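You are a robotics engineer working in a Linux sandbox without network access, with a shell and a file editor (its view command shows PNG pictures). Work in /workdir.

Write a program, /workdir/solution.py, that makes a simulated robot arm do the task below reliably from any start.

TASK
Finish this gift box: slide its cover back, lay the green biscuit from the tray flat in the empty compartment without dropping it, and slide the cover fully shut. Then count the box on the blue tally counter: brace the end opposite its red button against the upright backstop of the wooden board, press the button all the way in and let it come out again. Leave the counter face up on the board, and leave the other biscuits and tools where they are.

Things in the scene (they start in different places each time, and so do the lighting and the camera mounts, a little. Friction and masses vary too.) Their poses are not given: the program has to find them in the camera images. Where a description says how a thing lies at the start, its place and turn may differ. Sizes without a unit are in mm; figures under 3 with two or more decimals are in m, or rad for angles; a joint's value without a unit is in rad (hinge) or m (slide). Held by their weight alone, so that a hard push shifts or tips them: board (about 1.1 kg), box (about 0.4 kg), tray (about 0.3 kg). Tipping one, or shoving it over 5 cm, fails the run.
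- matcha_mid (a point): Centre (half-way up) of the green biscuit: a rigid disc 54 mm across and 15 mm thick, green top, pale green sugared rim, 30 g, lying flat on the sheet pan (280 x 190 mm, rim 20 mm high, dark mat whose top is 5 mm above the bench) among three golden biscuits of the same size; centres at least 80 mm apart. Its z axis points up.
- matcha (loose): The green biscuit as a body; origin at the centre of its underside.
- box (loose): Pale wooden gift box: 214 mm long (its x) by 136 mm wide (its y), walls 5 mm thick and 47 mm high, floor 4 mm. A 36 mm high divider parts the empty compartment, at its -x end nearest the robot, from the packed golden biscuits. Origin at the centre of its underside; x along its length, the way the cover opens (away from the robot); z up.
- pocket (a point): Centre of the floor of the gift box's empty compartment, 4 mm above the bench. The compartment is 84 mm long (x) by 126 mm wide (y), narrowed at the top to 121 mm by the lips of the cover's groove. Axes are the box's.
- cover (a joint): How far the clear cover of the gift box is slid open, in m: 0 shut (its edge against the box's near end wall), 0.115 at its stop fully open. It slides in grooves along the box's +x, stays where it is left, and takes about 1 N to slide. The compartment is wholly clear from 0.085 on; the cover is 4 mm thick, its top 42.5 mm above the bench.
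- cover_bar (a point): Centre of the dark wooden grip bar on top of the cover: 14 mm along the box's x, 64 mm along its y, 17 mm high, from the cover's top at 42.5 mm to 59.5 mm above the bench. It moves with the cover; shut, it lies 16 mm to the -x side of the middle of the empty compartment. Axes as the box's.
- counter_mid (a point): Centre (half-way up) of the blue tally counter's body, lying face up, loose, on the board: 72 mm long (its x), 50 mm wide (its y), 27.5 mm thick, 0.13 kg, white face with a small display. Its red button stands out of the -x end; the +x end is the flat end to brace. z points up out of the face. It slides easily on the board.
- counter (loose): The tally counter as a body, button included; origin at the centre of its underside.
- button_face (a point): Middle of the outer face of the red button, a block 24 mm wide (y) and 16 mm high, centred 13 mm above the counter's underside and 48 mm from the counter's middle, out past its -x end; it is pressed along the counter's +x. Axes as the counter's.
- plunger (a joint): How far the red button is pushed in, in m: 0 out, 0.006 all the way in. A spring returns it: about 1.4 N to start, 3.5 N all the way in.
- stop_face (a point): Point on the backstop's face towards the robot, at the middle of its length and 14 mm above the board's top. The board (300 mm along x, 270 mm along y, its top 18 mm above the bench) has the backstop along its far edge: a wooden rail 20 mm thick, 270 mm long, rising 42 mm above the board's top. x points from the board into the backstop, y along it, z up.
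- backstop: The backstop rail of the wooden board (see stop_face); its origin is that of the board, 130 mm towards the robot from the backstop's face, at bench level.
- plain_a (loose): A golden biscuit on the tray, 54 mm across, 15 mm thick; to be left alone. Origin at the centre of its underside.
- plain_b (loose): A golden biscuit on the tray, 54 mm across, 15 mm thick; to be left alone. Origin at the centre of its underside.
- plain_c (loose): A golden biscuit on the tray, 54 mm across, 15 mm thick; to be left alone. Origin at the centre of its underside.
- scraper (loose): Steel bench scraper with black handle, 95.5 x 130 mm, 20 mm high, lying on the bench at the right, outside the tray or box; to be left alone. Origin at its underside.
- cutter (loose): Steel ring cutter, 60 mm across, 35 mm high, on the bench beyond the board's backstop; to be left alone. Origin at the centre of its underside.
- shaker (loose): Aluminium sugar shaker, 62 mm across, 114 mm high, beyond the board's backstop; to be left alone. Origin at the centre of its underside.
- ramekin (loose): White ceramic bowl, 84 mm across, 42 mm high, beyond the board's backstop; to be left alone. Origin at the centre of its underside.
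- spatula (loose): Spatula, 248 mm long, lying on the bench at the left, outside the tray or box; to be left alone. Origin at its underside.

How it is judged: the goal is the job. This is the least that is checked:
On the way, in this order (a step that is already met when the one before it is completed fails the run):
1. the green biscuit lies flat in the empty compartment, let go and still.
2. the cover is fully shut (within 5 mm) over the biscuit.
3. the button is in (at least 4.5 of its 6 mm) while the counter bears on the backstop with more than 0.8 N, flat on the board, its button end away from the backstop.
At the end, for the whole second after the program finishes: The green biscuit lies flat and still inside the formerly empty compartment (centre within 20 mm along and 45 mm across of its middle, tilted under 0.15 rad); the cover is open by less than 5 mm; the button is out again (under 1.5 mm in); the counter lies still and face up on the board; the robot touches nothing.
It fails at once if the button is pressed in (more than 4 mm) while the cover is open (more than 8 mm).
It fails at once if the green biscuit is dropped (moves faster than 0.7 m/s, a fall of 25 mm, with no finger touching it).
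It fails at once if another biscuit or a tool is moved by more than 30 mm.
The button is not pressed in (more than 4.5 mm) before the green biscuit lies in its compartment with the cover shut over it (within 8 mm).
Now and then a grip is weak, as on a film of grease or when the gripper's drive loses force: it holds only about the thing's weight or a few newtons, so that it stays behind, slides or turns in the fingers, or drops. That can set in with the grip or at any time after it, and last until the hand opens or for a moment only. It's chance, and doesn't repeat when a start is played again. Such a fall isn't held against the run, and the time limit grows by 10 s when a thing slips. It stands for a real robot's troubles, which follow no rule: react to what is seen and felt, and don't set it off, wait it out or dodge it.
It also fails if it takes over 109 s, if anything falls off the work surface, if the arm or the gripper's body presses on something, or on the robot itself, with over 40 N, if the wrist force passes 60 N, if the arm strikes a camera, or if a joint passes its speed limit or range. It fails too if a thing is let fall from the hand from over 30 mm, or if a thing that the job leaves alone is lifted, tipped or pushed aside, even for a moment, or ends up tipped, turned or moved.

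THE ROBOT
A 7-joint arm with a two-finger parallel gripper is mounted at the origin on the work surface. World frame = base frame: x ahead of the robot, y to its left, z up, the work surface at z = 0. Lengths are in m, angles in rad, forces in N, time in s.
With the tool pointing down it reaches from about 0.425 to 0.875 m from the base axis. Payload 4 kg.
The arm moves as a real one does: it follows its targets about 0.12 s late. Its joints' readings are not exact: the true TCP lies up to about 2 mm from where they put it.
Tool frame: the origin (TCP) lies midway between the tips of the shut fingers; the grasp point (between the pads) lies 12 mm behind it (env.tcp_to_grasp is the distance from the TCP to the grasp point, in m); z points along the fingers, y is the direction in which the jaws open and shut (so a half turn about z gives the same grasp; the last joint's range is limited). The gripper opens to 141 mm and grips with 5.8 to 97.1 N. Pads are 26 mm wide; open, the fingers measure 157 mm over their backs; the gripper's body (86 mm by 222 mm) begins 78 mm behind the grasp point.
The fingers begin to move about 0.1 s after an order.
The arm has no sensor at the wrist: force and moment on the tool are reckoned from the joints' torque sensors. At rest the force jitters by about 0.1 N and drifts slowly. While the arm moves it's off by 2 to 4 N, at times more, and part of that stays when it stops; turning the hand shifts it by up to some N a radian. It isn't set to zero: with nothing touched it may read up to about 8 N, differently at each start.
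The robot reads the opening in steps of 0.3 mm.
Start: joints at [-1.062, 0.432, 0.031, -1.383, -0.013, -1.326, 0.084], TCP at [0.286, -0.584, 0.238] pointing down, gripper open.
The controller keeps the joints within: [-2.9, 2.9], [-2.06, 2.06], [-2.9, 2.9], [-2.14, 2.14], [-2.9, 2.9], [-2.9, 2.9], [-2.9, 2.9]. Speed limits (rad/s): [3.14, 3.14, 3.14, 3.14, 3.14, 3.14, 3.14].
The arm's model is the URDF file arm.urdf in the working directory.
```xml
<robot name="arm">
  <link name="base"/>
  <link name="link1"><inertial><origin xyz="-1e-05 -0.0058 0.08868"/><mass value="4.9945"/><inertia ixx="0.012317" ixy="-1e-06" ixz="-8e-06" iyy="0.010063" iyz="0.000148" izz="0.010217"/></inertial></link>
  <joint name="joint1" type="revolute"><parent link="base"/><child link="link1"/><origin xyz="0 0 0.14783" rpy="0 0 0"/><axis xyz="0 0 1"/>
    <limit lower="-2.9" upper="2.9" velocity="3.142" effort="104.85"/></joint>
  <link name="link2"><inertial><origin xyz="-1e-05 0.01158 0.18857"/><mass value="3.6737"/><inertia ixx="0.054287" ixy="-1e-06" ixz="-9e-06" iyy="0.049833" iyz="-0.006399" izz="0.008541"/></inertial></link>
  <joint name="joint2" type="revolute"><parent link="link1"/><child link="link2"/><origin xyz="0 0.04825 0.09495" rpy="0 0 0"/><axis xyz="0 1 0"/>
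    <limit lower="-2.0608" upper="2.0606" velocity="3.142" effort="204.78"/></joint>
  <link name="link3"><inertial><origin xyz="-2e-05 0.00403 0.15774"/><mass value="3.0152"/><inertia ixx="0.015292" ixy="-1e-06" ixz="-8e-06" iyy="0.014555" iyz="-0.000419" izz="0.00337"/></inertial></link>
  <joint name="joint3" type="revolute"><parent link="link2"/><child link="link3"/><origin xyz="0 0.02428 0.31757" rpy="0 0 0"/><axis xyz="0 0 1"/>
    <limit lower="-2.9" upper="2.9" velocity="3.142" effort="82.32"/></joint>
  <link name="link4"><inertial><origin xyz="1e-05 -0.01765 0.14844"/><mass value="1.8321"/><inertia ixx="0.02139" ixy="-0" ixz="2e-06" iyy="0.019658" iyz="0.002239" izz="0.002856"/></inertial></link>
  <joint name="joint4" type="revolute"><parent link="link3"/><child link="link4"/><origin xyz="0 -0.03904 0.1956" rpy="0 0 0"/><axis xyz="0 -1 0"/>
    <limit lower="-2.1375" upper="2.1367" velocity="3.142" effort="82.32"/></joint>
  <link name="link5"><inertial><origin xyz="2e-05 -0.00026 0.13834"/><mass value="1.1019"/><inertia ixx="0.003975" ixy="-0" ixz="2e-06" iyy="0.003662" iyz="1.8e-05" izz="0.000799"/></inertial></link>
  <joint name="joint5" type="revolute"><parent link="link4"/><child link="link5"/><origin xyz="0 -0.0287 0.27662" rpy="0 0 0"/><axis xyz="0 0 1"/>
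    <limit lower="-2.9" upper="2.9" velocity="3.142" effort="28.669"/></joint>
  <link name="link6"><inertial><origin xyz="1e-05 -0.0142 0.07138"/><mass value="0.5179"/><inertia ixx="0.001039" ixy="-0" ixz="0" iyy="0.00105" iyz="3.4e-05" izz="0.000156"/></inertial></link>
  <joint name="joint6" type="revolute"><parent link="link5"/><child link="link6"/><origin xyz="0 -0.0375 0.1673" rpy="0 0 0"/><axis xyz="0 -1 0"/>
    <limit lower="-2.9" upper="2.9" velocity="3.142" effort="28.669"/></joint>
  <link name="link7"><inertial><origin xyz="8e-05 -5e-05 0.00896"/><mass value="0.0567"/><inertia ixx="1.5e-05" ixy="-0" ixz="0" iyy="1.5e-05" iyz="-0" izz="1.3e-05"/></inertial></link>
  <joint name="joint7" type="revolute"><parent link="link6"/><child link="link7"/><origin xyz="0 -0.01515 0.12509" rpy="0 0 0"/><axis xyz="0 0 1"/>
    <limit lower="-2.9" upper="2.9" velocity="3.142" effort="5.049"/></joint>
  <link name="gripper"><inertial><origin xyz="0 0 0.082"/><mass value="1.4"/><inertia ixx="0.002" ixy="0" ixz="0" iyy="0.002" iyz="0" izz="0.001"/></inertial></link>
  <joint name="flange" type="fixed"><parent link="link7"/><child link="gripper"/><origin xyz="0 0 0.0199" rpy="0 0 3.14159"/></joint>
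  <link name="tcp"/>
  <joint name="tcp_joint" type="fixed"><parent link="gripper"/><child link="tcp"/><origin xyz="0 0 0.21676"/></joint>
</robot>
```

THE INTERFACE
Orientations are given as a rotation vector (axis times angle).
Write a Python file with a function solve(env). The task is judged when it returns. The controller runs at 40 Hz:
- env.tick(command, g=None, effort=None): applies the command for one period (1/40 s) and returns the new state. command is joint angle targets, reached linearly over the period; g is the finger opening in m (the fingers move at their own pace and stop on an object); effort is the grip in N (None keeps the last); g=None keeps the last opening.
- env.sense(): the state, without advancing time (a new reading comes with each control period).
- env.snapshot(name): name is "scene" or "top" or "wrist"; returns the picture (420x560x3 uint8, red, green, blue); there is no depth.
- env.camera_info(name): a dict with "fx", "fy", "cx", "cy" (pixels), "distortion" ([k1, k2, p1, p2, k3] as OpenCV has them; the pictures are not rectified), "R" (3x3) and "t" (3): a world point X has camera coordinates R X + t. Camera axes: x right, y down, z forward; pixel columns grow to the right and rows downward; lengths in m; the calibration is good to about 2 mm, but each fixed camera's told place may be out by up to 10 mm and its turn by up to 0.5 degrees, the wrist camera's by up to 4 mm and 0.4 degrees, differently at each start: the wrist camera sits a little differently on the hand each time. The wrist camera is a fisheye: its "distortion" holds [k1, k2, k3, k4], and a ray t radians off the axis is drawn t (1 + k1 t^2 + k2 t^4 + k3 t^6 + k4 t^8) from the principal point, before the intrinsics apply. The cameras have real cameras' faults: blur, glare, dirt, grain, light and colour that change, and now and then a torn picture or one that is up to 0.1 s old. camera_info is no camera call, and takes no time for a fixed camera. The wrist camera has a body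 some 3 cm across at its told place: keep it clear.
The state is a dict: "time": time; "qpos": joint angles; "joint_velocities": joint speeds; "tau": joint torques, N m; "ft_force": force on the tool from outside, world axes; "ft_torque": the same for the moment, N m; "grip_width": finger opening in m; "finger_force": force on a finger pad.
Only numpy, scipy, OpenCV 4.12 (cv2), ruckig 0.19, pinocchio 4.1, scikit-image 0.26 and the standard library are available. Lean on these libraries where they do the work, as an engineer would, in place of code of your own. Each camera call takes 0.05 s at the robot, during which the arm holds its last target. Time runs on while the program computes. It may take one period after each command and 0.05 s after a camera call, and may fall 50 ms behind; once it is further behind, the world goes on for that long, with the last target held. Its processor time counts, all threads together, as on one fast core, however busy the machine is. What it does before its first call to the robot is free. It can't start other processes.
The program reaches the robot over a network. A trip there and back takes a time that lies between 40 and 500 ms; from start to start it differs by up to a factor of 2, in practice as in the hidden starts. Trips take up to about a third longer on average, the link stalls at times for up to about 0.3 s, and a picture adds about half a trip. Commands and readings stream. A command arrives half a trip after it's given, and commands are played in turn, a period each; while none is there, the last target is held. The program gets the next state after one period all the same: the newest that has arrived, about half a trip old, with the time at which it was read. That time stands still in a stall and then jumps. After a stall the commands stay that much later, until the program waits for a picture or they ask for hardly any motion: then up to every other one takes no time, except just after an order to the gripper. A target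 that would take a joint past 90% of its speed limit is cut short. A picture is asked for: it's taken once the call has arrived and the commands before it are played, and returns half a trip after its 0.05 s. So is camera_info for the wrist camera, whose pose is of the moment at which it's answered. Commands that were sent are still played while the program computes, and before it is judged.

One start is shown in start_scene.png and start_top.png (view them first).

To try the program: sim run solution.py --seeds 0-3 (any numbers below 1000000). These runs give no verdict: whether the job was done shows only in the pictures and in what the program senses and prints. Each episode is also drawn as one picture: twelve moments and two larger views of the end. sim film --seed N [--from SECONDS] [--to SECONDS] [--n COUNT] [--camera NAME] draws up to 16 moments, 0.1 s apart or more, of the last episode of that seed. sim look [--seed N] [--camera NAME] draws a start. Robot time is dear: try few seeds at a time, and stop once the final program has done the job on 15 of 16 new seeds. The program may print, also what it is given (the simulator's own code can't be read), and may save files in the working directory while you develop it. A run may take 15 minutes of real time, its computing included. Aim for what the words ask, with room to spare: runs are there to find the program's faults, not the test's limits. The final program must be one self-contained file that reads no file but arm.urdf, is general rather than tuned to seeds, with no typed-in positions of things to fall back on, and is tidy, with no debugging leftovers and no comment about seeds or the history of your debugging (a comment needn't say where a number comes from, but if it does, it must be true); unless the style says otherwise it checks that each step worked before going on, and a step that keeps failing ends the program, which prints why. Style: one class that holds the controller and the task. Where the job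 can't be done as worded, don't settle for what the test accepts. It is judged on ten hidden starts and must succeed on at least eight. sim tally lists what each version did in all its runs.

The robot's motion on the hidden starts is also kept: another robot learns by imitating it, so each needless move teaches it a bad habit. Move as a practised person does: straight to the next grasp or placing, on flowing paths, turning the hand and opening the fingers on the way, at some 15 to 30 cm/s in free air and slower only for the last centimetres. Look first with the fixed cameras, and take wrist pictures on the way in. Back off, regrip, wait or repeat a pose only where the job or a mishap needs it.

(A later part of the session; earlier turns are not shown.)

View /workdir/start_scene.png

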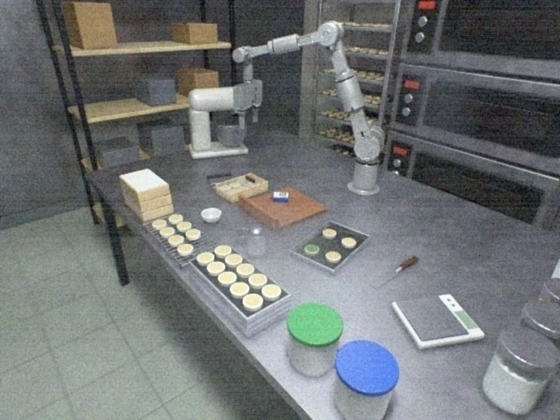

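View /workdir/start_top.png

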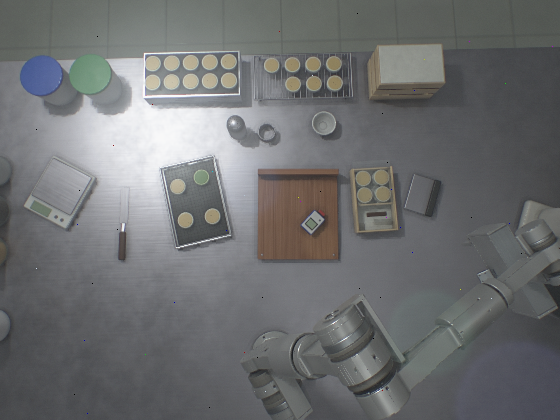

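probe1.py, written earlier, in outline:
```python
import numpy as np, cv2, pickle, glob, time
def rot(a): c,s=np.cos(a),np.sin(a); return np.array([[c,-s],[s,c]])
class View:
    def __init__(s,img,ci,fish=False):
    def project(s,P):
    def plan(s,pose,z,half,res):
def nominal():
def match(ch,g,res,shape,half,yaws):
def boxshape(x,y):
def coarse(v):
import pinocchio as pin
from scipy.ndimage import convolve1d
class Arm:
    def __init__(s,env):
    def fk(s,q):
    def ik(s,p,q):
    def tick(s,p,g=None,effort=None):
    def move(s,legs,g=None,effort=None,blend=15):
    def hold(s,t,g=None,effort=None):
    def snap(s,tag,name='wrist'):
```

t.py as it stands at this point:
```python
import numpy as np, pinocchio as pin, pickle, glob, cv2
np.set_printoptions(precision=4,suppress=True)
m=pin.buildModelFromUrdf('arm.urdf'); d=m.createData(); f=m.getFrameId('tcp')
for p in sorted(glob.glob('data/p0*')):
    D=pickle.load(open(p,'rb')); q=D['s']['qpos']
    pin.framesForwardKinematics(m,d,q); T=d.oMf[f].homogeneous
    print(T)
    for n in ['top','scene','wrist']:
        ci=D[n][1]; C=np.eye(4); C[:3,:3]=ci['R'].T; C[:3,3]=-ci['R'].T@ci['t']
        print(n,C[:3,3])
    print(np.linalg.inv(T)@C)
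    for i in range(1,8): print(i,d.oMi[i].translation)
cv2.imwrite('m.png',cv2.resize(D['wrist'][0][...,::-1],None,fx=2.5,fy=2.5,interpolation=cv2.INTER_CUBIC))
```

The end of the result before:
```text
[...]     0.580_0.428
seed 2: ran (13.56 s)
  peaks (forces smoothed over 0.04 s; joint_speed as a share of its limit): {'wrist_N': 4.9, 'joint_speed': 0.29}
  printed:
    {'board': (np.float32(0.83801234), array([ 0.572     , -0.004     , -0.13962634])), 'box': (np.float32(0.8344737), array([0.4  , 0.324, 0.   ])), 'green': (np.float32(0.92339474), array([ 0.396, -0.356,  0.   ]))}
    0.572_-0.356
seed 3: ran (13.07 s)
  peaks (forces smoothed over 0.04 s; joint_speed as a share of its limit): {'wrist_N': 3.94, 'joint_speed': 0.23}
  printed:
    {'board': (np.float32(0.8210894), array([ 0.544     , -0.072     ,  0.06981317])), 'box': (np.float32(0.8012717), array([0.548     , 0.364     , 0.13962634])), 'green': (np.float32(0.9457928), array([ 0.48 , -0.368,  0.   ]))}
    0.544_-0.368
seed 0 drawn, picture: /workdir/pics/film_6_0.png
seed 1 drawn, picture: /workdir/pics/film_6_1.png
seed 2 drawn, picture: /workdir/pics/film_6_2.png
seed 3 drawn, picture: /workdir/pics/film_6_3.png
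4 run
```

```bash
cd /workdir; python - <<'E'
import pickle,glob,cv2,numpy as np
rows=[]
for p in sorted(glob.glob('data/p1*')):
    D=pickle.load(open(p,'rb'))
    rows.append(np.hstack([cv2.resize(s['img'][90:290,160:400,::-1],None,fx=2.2,fy=2.2,interpolation=cv2.INTER_CUBIC) for s in D['shots'][1:]]))
    for s in D['shots'][1:]:
        ci=s['ci'];C=np.eye(4); C[:3,:3]=ci['R'].T; C[:3,3]=-ci['R'].T@ci['t']
        print(s['tag'],s['p'].round(4),(s['T'][:3,3]-s['p'][:3]).round(4),(np.linalg.inv(s['T'])@C)[:3,3].round(4),s['st']['qpos'].round(2))
cv2.imwrite('m.png',np.vstack(rows))
E
```

View /workdir/m.png

View /workdir/pics/film_6_0.png

```text
box [0.4539 0.3508 0.11   0.1396] [-0.0007  0.0003  0.0004] [ 0.082   0.0183 -0.1975] [ 0.74  0.4   0.   -1.75 -0.   -0.99  0.6 ]
green [ 0.48  -0.368  0.09   0.   ] [-0.0002  0.0004  0.0001] [ 0.0825  0.0169 -0.1977] [-0.57  0.47 -0.   -1.69  0.   -0.98 -0.58]
board [ 0.5041 -0.0748  0.11    0.0698] [ 0.0006  0.0015 -0.0003] [ 0.0813  0.0183 -0.1978] [-0.05  0.3   0.   -1.91  0.   -0.94 -0.12]
shut [ 0.5041 -0.0748  0.11    0.0698] [ 0. -0.  0.] [ 0.0816  0.0179 -0.1977] [-0.05  0.29  0.   -1.91  0.   -0.94 -0.12]
box [0.305 0.324 0.11  0.   ] [-0.0003  0.0002  0.0002] [ 0.0819  0.0181 -0.1976] [ 0.92  0.18  0.   -2.06 -0.   -0.9   0.92]
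green [ 0.396 -0.356  0.09   0.   ] [0.0008 0.0014 0.0001] [ 0.0804  0.0198 -0.1976] [-0.64  0.36  0.   -1.87  0.   -0.91 -0.64]
board [ 0.5324  0.0016  0.11   -0.1396] [-0.0004 -0.0001 -0.0001] [ 0.0819  0.0194 -0.1977] [ 0.09  0.33  0.   -1.85  0.   -0.96  0.23]
shut [ 0.5324  0.0016  0.11   -0.1396] [-0.0001 -0.0001  0.    ] [ 0.0816  0.0179 -0.1977] [ 0.09  0.33 -0.   -1.85 -0.   -0.96  0.23]
box [ 0.305 -0.312  0.11   0.   ] [0.0007 0.0002 0.0003] [ 0.0813  0.0179 -0.1976] [-0.69  0.17  0.01 -2.07 -0.   -0.9  -0.69]
green [0.44  0.428 0.09  0.   ] [-0.0006 -0.0002  0.0003] [ 0.082   0.0178 -0.1975] [ 0.85  0.49  0.   -1.67  0.   -0.99  0.85]
board [0.5404 0.0984 0.11   0.1396] [-0.0004  0.0024 -0.0012] [ 0.0817  0.0192 -0.1982] [ 0.27  0.36  0.   -1.81 -0.   -0.97  0.13]
shut [0.5404 0.0984 0.11   0.1396] [ 0.0001 -0.0002  0.    ] [ 0.0816  0.0178 -0.1977] [ 0.27  0.36  0.   -1.81 -0.   -0.97  0.13]
box [ 0.3419  0.4652  0.11   -0.1396] [-0.0013  0.0004  0.0003] [ 0.0826  0.0183 -0.1974] [ 1.02  0.41  0.   -1.74 -0.   -0.99  1.16]
green [ 0.56  -0.404  0.09   0.   ] [-0.0012 -0.0005  0.0003] [ 0.0833  0.0161 -0.1975] [-0.56  0.62 -0.   -1.45  0.   -1.08 -0.56]
board [ 0.5444 -0.0544  0.11   -0.1396] [ 0.0003  0.002  -0.0003] [ 0.0814  0.0192 -0.198 ] [-0.01  0.36  0.   -1.82  0.   -0.97  0.13]
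shut [ 0.5444 -0.0544  0.11   -0.1396] [-0.     -0.0001  0.    ] [ 0.0816  0.0179 -0.1977] [-0.01  0.36  0.   -1.82  0.   -0.97  0.13]
```

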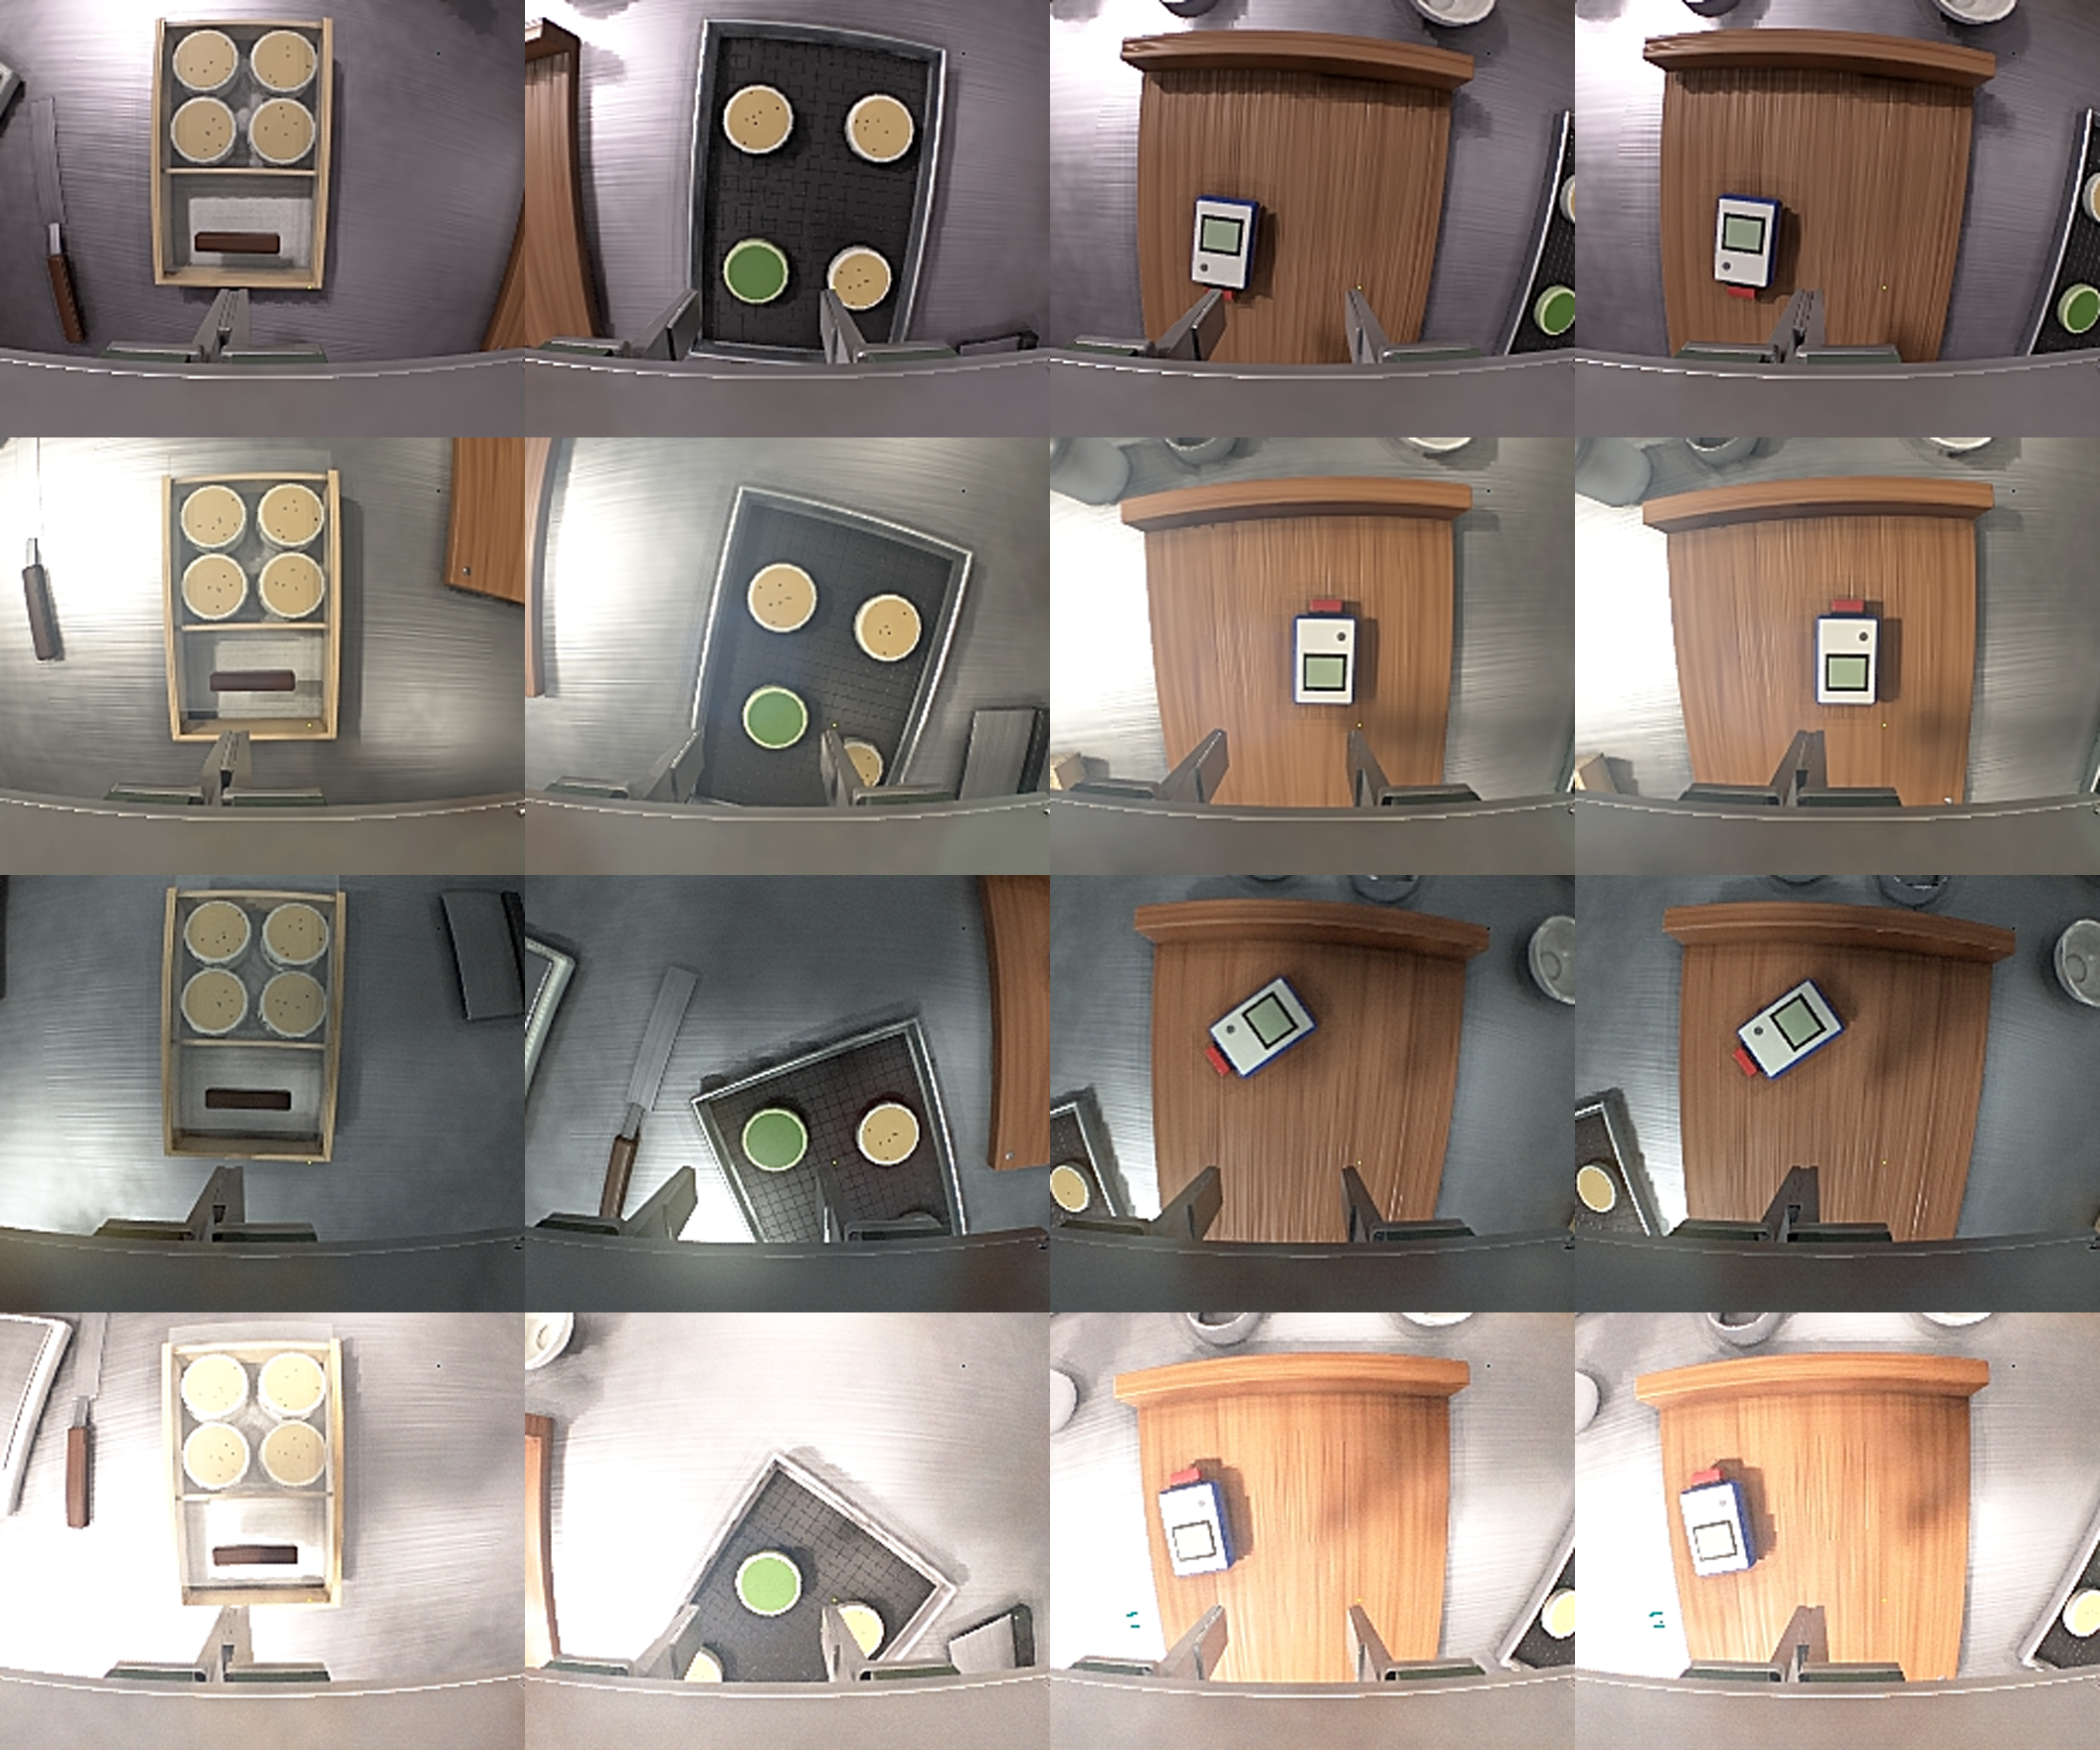

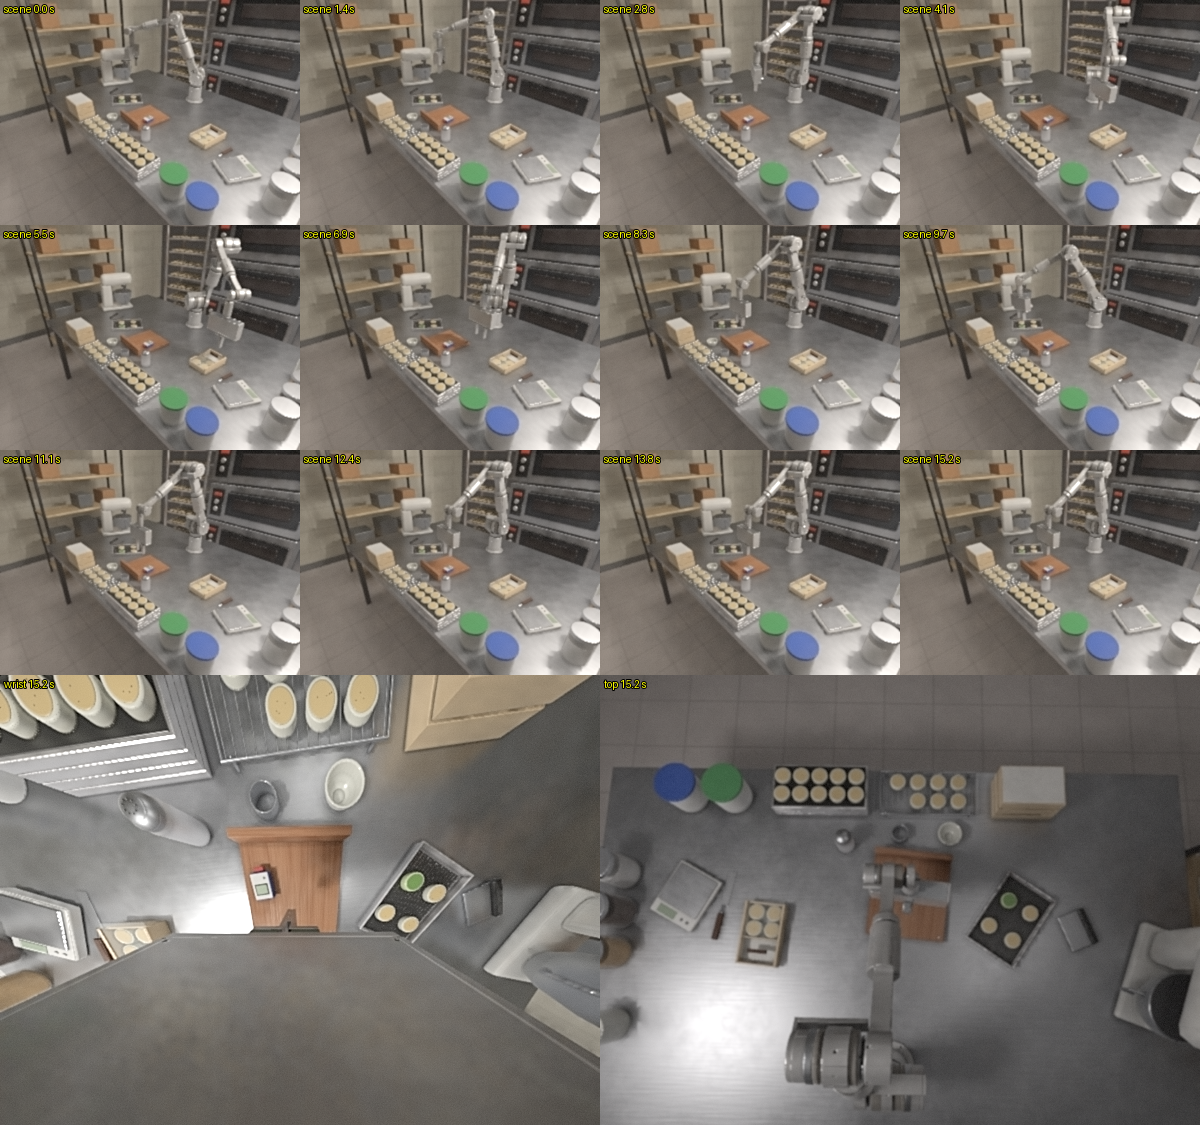

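```bash
cd /workdir; cat > t.py <<'E'
from probe1 import *
import matplotlib
E
python -c "import matplotlib" ; cat > t.py <<'E'
from probe1 import *
np.set_printoptions(precision=4,suppress=True,linewidth=200)
rows=[]
for p in sorted(glob.glob('data/p1*')):
    D=pickle.load(open(p,'rb')); S={s['tag']:s for s in D['shots']}
    v=View(S['box']['img'],S['box']['ci'],True)
    I,g=v.plan(D['o']['box'][1]*[1,1,0],.036,(.15,.12),.001); R,G,B=cv2.split(I)
    sc,b=match(R-B,g,.001,boxshape,np.array([.112,.072]),D['o']['box'][1][2]+np.radians(np.arange(-5,5,.5))); print(sc,b,D['o']['box'][1])
    r=[v.plan(b,z,(.12,.08),.0004)[0][::-1,::-1] for z in (.036,.047)]
    v=View(S['shut']['img'],S['shut']['ci'],True)
    I,g=v.plan(D['o']['board'][1]*[1,1,0],.0455,(.15,.15),.001); R,G,B=cv2.split(I)
    sc,c=match(np.clip((B-R)/(B+R+1)*200,-30,0),g,.001,lambda x,y:rect(x,y,.036,.025),np.array([.045,.035]),np.radians(np.arange(0,180,1.)));print(sc,c)
    r.append(np.vstack([v.plan(c,.0455,(.06,.04),.0002)[0][::-1,::-1]]))
    rows.append(np.hstack(r))
cv2.imwrite('m.png',np.vstack([np.hstack(rows[:2]),np.hstack(rows[2:])])[...,::-1].astype(np.uint8))
L=D['log']
for i in range(0,len(L),4):
    p,x,s=L[i]; print(i,round(s['time'],3),p[:3],(x-p[:3])*1000,s['ft_force'].round(2),round(s['grip_width'],4),round(s['finger_force'],1))
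E
python t.py
```

View /workdir/m.png

```text
0.80791366 [0.553  0.365  0.1134] [0.548  0.364  0.1396]
0.9240348 [ 0.53   -0.017   3.0543]
0.79232115 [0.391  0.316  0.0087] [0.4   0.324 0.   ]
0.86616045 [ 0.573  -0.028   2.9671]
0.7540062 [ 0.408  -0.319  -0.0436] [ 0.4   -0.312  0.   ]
0.95249724 [0.633  0.13   2.3038]
0.5745808 [ 0.433   0.44   -0.1309] [ 0.436   0.452  -0.1396]
0.9009373 [0.605  0.016  0.0524]
0 0.0 [ 0.2873 -0.5843  0.2383] [0. 0. 0.] [ 2.23  2.67 -4.36] 0.1406 0.0
4 0.008 [ 0.2873 -0.5843  0.2383] [ 0.0036 -0.0031  0.0034] [ 2.19  2.59 -4.36] 0.1406 0.0
8 0.508 [ 0.2874 -0.5837  0.2382] [-0.0414 -1.1804  1.5103] [ 1.25  1.26 -5.62] 0.1406 0.0
12 0.583 [ 0.2877 -0.5761  0.2373] [-0.5077 -8.5789  2.4562] [ 1.26  1.57 -5.9 ] 0.1406 0.0
16 0.708 [ 0.2888 -0.556   0.2348] [ -1.5722 -28.5141   4.9413] [ 1.54  1.47 -5.65] 0.1406 0.0
20 0.8 [ 0.2902 -0.529   0.2315] [ -3.0407 -55.4361   8.3099] [ 1.72  2.12 -5.53] 0.1365 0.0
24 0.9 [ 0.2916 -0.5014  0.2281] [ -4.8223 -78.7934   9.3143] [ 1.53  2.84 -6.06] 0.1241 0.0
28 1.008 [ 0.2931 -0.4738  0.2248] [ -5.1961 -92.6215   9.8758] [ 1.39  0.65 -5.15] 0.1089 0.0
32 1.092 [ 0.2945 -0.4462  0.2214] [  -5.401  -101.5003   11.2163] [ 1.29  1.3  -4.83] 0.097 0.0
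36 1.208 [ 0.2959 -0.4186  0.218 ] [ -4.4219 -97.8717  11.3664] [ 1.81  1.83 -4.77] 0.0805 0.0
40 1.292 [ 0.2974 -0.3909  0.2146] [  -4.45   -102.5132   12.2202] [ 0.19  1.34 -4.51] 0.0686 0.0
44 1.408 [ 0.2988 -0.3633  0.2113] [ -4.04   -97.8478  11.9256] [ 1.15  3.12 -4.71] 0.0521 0.0
48 1.508 [ 0.3005 -0.3359  0.2079] [ -4.1728 -97.5425  12.0954] [ 1.4   2.17 -4.88] 0.0379 0.0
52 1.608 [ 0.3052 -0.3114  0.2045] [ -7.3951 -94.4038  12.2439] [ 1.27  1.8  -5.77] 0.0237 0.0
56 1.7 [ 0.3161 -0.2919  0.2011] [-16.9121 -88.567   12.6459] [-0.09  1.79 -4.72] 0.0106 0.0
60 1.8 [ 0.3309 -0.274   0.1978] [-30.1307 -78.8169  12.7783] [ 0.77  1.2  -5.15] 0.0015 0.0
64 1.9 [ 0.3463 -0.2542  0.1944] [-43.5291 -71.2222  12.9875] [-0.28  1.87 -4.66] 0.0005 0.0
68 2.0 [ 0.3616 -0.2318  0.191 ] [-51.298  -70.6246  13.0665] [-1.83  3.99 -6.01] 0.0005 0.0
72 2.108 [ 0.3765 -0.2066  0.1876] [-52.5202 -75.6464  12.7358] [ 0.08  3.21 -5.97] 0.0005 0.0
76 2.183 [ 0.3905 -0.1786  0.1843] [-55.5055 -89.9943  13.9815] [ 0.05  2.74 -4.17] 0.0005 0.0
80 2.292 [ 0.403  -0.1479  0.1809] [ -51.143  -100.8504   14.9331] [-0.67  1.96 -4.56] 0.0005 0.0
84 2.408 [ 0.4136 -0.1147  0.1775] [ -45.0806 -107.7402   14.7245] [-1.36  1.14 -5.07] 0.0005 0.0
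88 2.5 [ 0.4217 -0.0796  0.1741] [ -39.4471 -118.4853   15.0707] [ 0.12  2.21 -5.74] 0.0005 0.0
92 2.6 [ 0.427  -0.043   0.1708] [ -31.007  -125.9397   15.0916] [-0.32  1.46 -5.96] 0.0005 0.0
96 2.683 [ 0.4291 -0.0059  0.1674] [ -22.9327 -136.8333   15.6613] [-0.75  0.68 -5.81] 0.0005 0.0
100 2.808 [0.428  0.0311 0.164 ] [  -9.2248 -131.0206   14.8152] [-0.84  1.42 -5.83] 0.0005 0.0
104 2.908 [0.4239 0.0671 0.1606] [   2.2609 -129.8381   14.7939] [ 0.49  1.04 -5.11] 0.0005 0.0
108 3.008 [0.4171 0.1014 0.1573] [  13.1531 -125.4423   14.7937] [-1.67  1.99 -5.51] 0.0005 0.0
112 3.108 [0.4081 0.1335 0.1539] [  22.7023 -119.2879   14.7872] [ 0.21  2.41 -5.85] 0.0005 0.0
116 3.208 [0.3972 0.1631 0.1505] [  30.6992 -111.3967   14.7794] [-0.28  2.5  -5.26] 0.0005 0.0
120 3.308 [0.3852 0.19   0.1471] [  37.0628 -103.1295   14.76  ] [-0.45  1.58 -5.74] 0.0005 0.0
124 3.408 [0.3723 0.2143 0.1438] [ 41.7303 -93.9917  14.753 ] [-1.59  2.72 -5.78] 0.0005 0.0
128 3.483 [0.3591 0.2359 0.1404] [ 47.4666 -92.1243  15.5883] [-1.03  2.91 -4.87] 0.0005 0.0
132 3.608 [0.3461 0.2553 0.137 ] [ 46.0722 -75.6804  14.7317] [-1.2   1.49 -6.68] 0.0005 0.0
136 3.708 [0.3366 0.2754 0.1336] [ 42.8838 -70.2133  14.7179] [-0.6   1.91 -4.76] 0.0005 0.0
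140 3.8 [0.3337 0.2998 0.1303] [ 33.599  -73.4677  14.9893] [-1.53  1.72 -4.5 ] 0.0005 0.0
144 3.917 [0.3347 0.3271 0.1269] [ 17.0275 -76.8052  14.4168] [-2.19  3.15 -5.12] 0.0005 0.0
148 4.008 [0.3362 0.3547 0.1235] [  4.2923 -87.219   14.0423] [-1.24  2.24 -5.29] 0.0005 0.0
152 4.108 [0.3376 0.3824 0.1201] [ -6.0384 -95.5774  12.7578] [-2.21  0.09 -4.69] 0.0005 0.0
156 4.208 [0.3391 0.41   0.1168] [ -8.3477 -97.2705  12.8997] [-0.94  1.72 -5.79] 0.0005 0.0
160 4.3 [0.3405 0.437  0.1135] [ -8.6506 -98.9293  13.1673] [-1.35  1.27 -7.04] 0.0005 0.0
164 4.408 [0.3415 0.4571 0.111 ] [ -7.6928 -88.2538  12.0102] [-2.9   2.26 -5.87] 0.0005 0.0
168 4.5 [0.3419 0.4646 0.1101] [ -6.7706 -70.2039   9.8479] [-2.62  0.31 -5.13] 0.0005 0.0
172 4.608 [0.3419 0.4652 0.11  ] [ -5.4286 -41.0094   6.2643] [-4.27  2.26 -5.27] 0.0005 0.0
176 4.7 [0.3419 0.4652 0.11  ] [ -4.0472 -18.1347   3.5763] [-2.49  3.   -3.87] 0.0005 0.0
180 5.4 [0.3421 0.4646 0.11  ] [-0.2297  0.5165  0.0653] [-3.4   1.47 -4.92] 0.0005 0.0
184 5.467 [0.3439 0.4573 0.1098] [-1.9555  7.8123  0.2102] [-3.48  1.26 -4.61] 0.0005 0.0
188 5.6 [0.3488 0.4377 0.1094] [-6.7709 27.3888  0.6389] [-3.45  1.1  -4.89] 0.0005 0.0
192 5.692 [0.3554 0.4113 0.1088] [-13.2823  53.6613   1.2429] [-3.72  0.74 -5.08] 0.0028 0.0
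196 5.792 [0.3622 0.3844 0.1081] [-18.4572  77.1052   1.0424] [-2.58  4.57 -5.8 ] 0.0147 0.0
200 5.9 [0.369  0.3574 0.1075] [-21.277   86.9872   0.6696] [-4.7   2.24 -4.47] 0.0299 0.0
204 5.992 [0.3757 0.3305 0.1069] [-22.4651  91.9922   1.0382] [-2.61  3.64 -5.15] 0.0428 0.0
208 6.1 [0.3825 0.3035 0.1063] [-21.8861  90.2896   1.2523] [-3.11  3.52 -4.74] 0.0583 0.0
212 6.183 [0.3893 0.2766 0.1057] [-22.9393  94.8118   1.4937] [-2.33  2.02 -5.58] 0.0699 0.0
216 6.292 [0.396  0.2496 0.105 ] [-22.3071  92.5477   1.5741] [-2.39  3.1  -4.16] 0.0746 0.0
220 6.4 [0.4028 0.2226 0.1044] [-21.7094  90.2891   1.6205] [-3.06  2.31 -4.6 ] 0.0748 0.0
224 6.483 [0.4095 0.1957 0.1038] [-22.8185  94.7787   1.788 ] [-2.64  1.91 -4.28] 0.0751 0.0
228 6.6 [0.4163 0.1687 0.1032] [-21.6768  90.2875   1.7587] [-2.57  1.1  -4.73] 0.0751 0.0
232 6.683 [0.4231 0.1418 0.1026] [-22.7989  94.7815   1.9054] [-2.63  2.6  -5.53] 0.0751 0.0
236 6.8 [0.4298 0.1148 0.1019] [-21.6681  90.2945   1.8497] [-3.75  3.13 -5.87] 0.0751 0.0
240 6.883 [0.4366 0.0879 0.1013] [-22.7498  94.646    1.9885] [-1.09  2.1  -4.39] 0.0751 0.0
244 7.0 [0.4434 0.0609 0.1007] [-21.6301  90.1057   1.9097] [-3.27  2.08 -5.74] 0.0751 0.0
248 7.092 [0.4501 0.034  0.1001] [-22.2102  92.3412   1.9729] [-3.77  3.21 -4.68] 0.0751 0.0
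252 7.192 [0.4569 0.007  0.0995] [-22.212   92.3392   2.1753] [-2.84  3.16 -6.31] 0.0751 0.0
256 7.3 [ 0.4636 -0.0199  0.0988] [-22.8783  89.744    2.6668] [-2.01  0.39 -5.08] 0.0751 0.0
260 7.383 [ 0.4704 -0.0469  0.0982] [-25.713   93.9534   2.5288] [-1.93  1.57 -5.56] 0.0751 0.0
264 7.5 [ 0.4772 -0.0738  0.0976] [-24.7891  89.6624   2.5063] [-2.07  3.1  -4.12] 0.0751 0.0
268 7.6 [ 0.4839 -0.1008  0.097 ] [-24.086   89.9133   2.5698] [-1.53  2.03 -5.12] 0.0751 0.0
272 7.667 [ 0.4907 -0.1277  0.0964] [-26.0164  98.9972   2.8015] [-2.77  3.43 -5.11] 0.0751 0.0
276 7.792 [ 0.4975 -0.1547  0.0957] [-24.3091  92.3926   2.6614] [-2.91  2.21 -4.85] 0.0751 0.0
280 7.9 [ 0.5042 -0.1816  0.0951] [-23.7759  90.2495   2.6207] [-2.39  2.72 -4.78] 0.0751 0.0
284 7.992 [ 0.511  -0.2086  0.0945] [-24.3558  92.5793   2.6816] [-3.05  1.89 -5.39] 0.0751 0.0
288 8.075 [ 0.5177 -0.2355  0.0939] [-25.4976  97.1418   2.7928] [-2.17  3.21 -5.63] 0.0751 0.0
292 8.192 [ 0.5245 -0.2625  0.0933] [-24.3471  92.7408   2.6822] [-2.72  1.42 -4.98] 0.0751 0.0
296 8.292 [ 0.5313 -0.2895  0.0926] [-24.8757  93.3913   2.74  ] [-3.63  0.79 -4.1 ] 0.0751 0.0
300 8.4 [ 0.538  -0.3164  0.092 ] [-24.2894  92.1685   2.6946] [-3.78  2.93 -4.88] 0.0751 0.0
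304 8.475 [ 0.5448 -0.3434  0.0914] [-25.7522  99.5247   2.8589] [-2.48  1.66 -5.11] 0.0751 0.0
308 8.583 [ 0.5515 -0.3701  0.0908] [-25.1621  97.0882   2.8043] [-2.95  1.5  -6.02] 0.0751 0.0
312 8.7 [ 0.5571 -0.3923  0.0903] [-22.8153  87.8647   2.5727] [-3.48  2.53 -3.98] 0.0751 0.0
316 8.792 [ 0.5596 -0.4026  0.09  ] [-19.1912  73.4902   2.227 ] [-3.57  2.26 -5.36] 0.0751 0.0
320 8.892 [ 0.56  -0.404  0.09 ] [-13.6263  48.5846   1.6469] [-3.76  2.22 -4.8 ] 0.0751 0.0
324 9.0 [ 0.56  -0.404  0.09 ] [-8.1597 21.1362  0.9283] [-3.27  0.94 -4.57] 0.0751 0.0
328 9.675 [ 0.56   -0.4038  0.09  ] [0.8338 1.2215 0.0684] [-3.99 -0.73 -4.57] 0.0751 0.0
332 9.783 [ 0.5598 -0.3989  0.0903] [ 1.3761 -3.3437 -0.271 ] [-3.69 -0.93 -4.97] 0.0751 0.0
336 9.867 [ 0.559  -0.382   0.0913] [  2.2255 -20.2195  -1.2577] [-3.39 -0.61 -4.64] 0.0751 0.0
340 9.95 [ 0.5579 -0.356   0.0927] [  3.4136 -46.1402  -2.7388] [-3.4  -0.98 -4.14] 0.0751 0.0
344 10.075 [ 0.5566 -0.3286  0.0943] [  3.5126 -72.363   -5.1666] [-1.36  0.75 -5.21] 0.0751 0.0
348 10.175 [ 0.5554 -0.3012  0.0959] [ -0.6028 -90.1617  -6.8259] [-4.5  -4.02 -5.79] 0.0751 0.0
352 10.275 [ 0.5542 -0.2738  0.0975] [  3.1673 -90.5804  -7.0212] [ 0.13  1.9  -5.79] 0.0751 0.0
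356 10.367 [ 0.553  -0.2464  0.099 ] [  6.0083 -89.4739  -6.911 ] [-3.23  1.29 -4.97] 0.0751 0.0
360 10.475 [ 0.5517 -0.2189  0.1006] [  6.4612 -86.3508  -6.5296] [-2.62  2.01 -4.87] 0.0751 0.0
364 10.558 [ 0.5505 -0.1915  0.1022] [  6.241  -91.5655  -6.6801] [-2.17  0.89 -4.89] 0.0751 0.0
368 10.667 [ 0.5493 -0.1641  0.1037] [  5.8997 -89.5907  -6.3936] [-2.39  1.1  -4.05] 0.0751 0.0
372 10.767 [ 0.5481 -0.1367  0.1053] [  6.4815 -89.9967  -6.4253] [-2.13  1.59 -5.62] 0.0751 0.0
376 10.875 [ 0.5468 -0.1093  0.1069] [  6.0463 -88.6377  -6.2111] [-3.44  1.16 -5.82] 0.0751 0.0
380 10.975 [ 0.5456 -0.0825  0.1084] [  5.8275 -88.2728  -6.0791] [-2.78  0.57 -5.23] 0.0751 0.0
384 11.067 [ 0.5448 -0.0625  0.1095] [  5.63   -86.1736  -5.9338] [-3.6   1.34 -5.94] 0.0751 0.0
388 11.158 [ 0.5444 -0.055   0.11  ] [  4.1842 -72.3179  -4.9365] [-2.75  1.59 -7.1 ] 0.0751 0.0
392 11.275 [ 0.5444 -0.0544  0.11  ] [  2.7144 -41.1601  -3.144 ] [-3.68  0.3  -6.34] 0.0751 0.0
396 11.367 [ 0.5444 -0.0544  0.11  ] [  2.4275 -15.1128  -1.8088] [-2.67  4.78 -3.76] 0.0751 0.0
400 12.017 [ 0.5444 -0.0544  0.11  ] [ 0.0643  0.486  -0.0547] [-1.16  1.24 -5.95] 0.0751 0.0
404 12.125 [ 0.5444 -0.0544  0.11  ] [ 0.0244  0.2021 -0.016 ] [-1.06  1.72 -5.65] 0.0751 0.0
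408 12.233 [ 0.5444 -0.0544  0.11  ] [ 0.0067  0.0584 -0.0014] [-1.29  1.95 -5.74] 0.0751 0.0
412 12.333 [ 0.5444 -0.0544  0.11  ] [-0.0007  0.0004  0.0039] [-1.63  2.34 -5.5 ] 0.0712 0.0
416 12.433 [ 0.5444 -0.0544  0.11  ] [-0.0048 -0.0342  0.0029] [-1.81  2.32 -5.61] 0.0586 0.0
420 12.533 [ 0.5444 -0.0544  0.11  ] [-0.0052 -0.0476  0.0033] [-1.57  2.36 -5.55] 0.0444 0.0
424 12.625 [ 0.5444 -0.0544  0.11  ] [-0.0095 -0.06    0.0036] [-1.54  2.35 -5.59] 0.0315 0.0
428 12.742 [ 0.5444 -0.0544  0.11  ] [-0.0087 -0.0643  0.0048] [-1.49  2.39 -5.51] 0.015 0.0
432 12.833 [ 0.5444 -0.0544  0.11  ] [-0.0085 -0.0649  0.0068] [-1.42  2.42 -5.52] 0.0034 0.0
436 12.908 [ 0.5444 -0.0544  0.11  ] [-0.0094 -0.0648  0.0039] [-1.48  2.34 -5.55] 0.0008 0.0
440 13.042 [ 0.5444 -0.0544  0.11  ] [-0.0089 -0.0656  0.0044] [-1.4   2.24 -5.45] 0.0005 0.0
444 13.142 [ 0.5444 -0.0544  0.11  ] [-0.0087 -0.0649  0.0037] [-1.33  2.23 -5.44] 0.0005 0.0
Traceback (most recent call last):
  File "<string>", line 1, in <module>
    import matplotlib
ModuleNotFoundError: No module named 'matplotlib'
```

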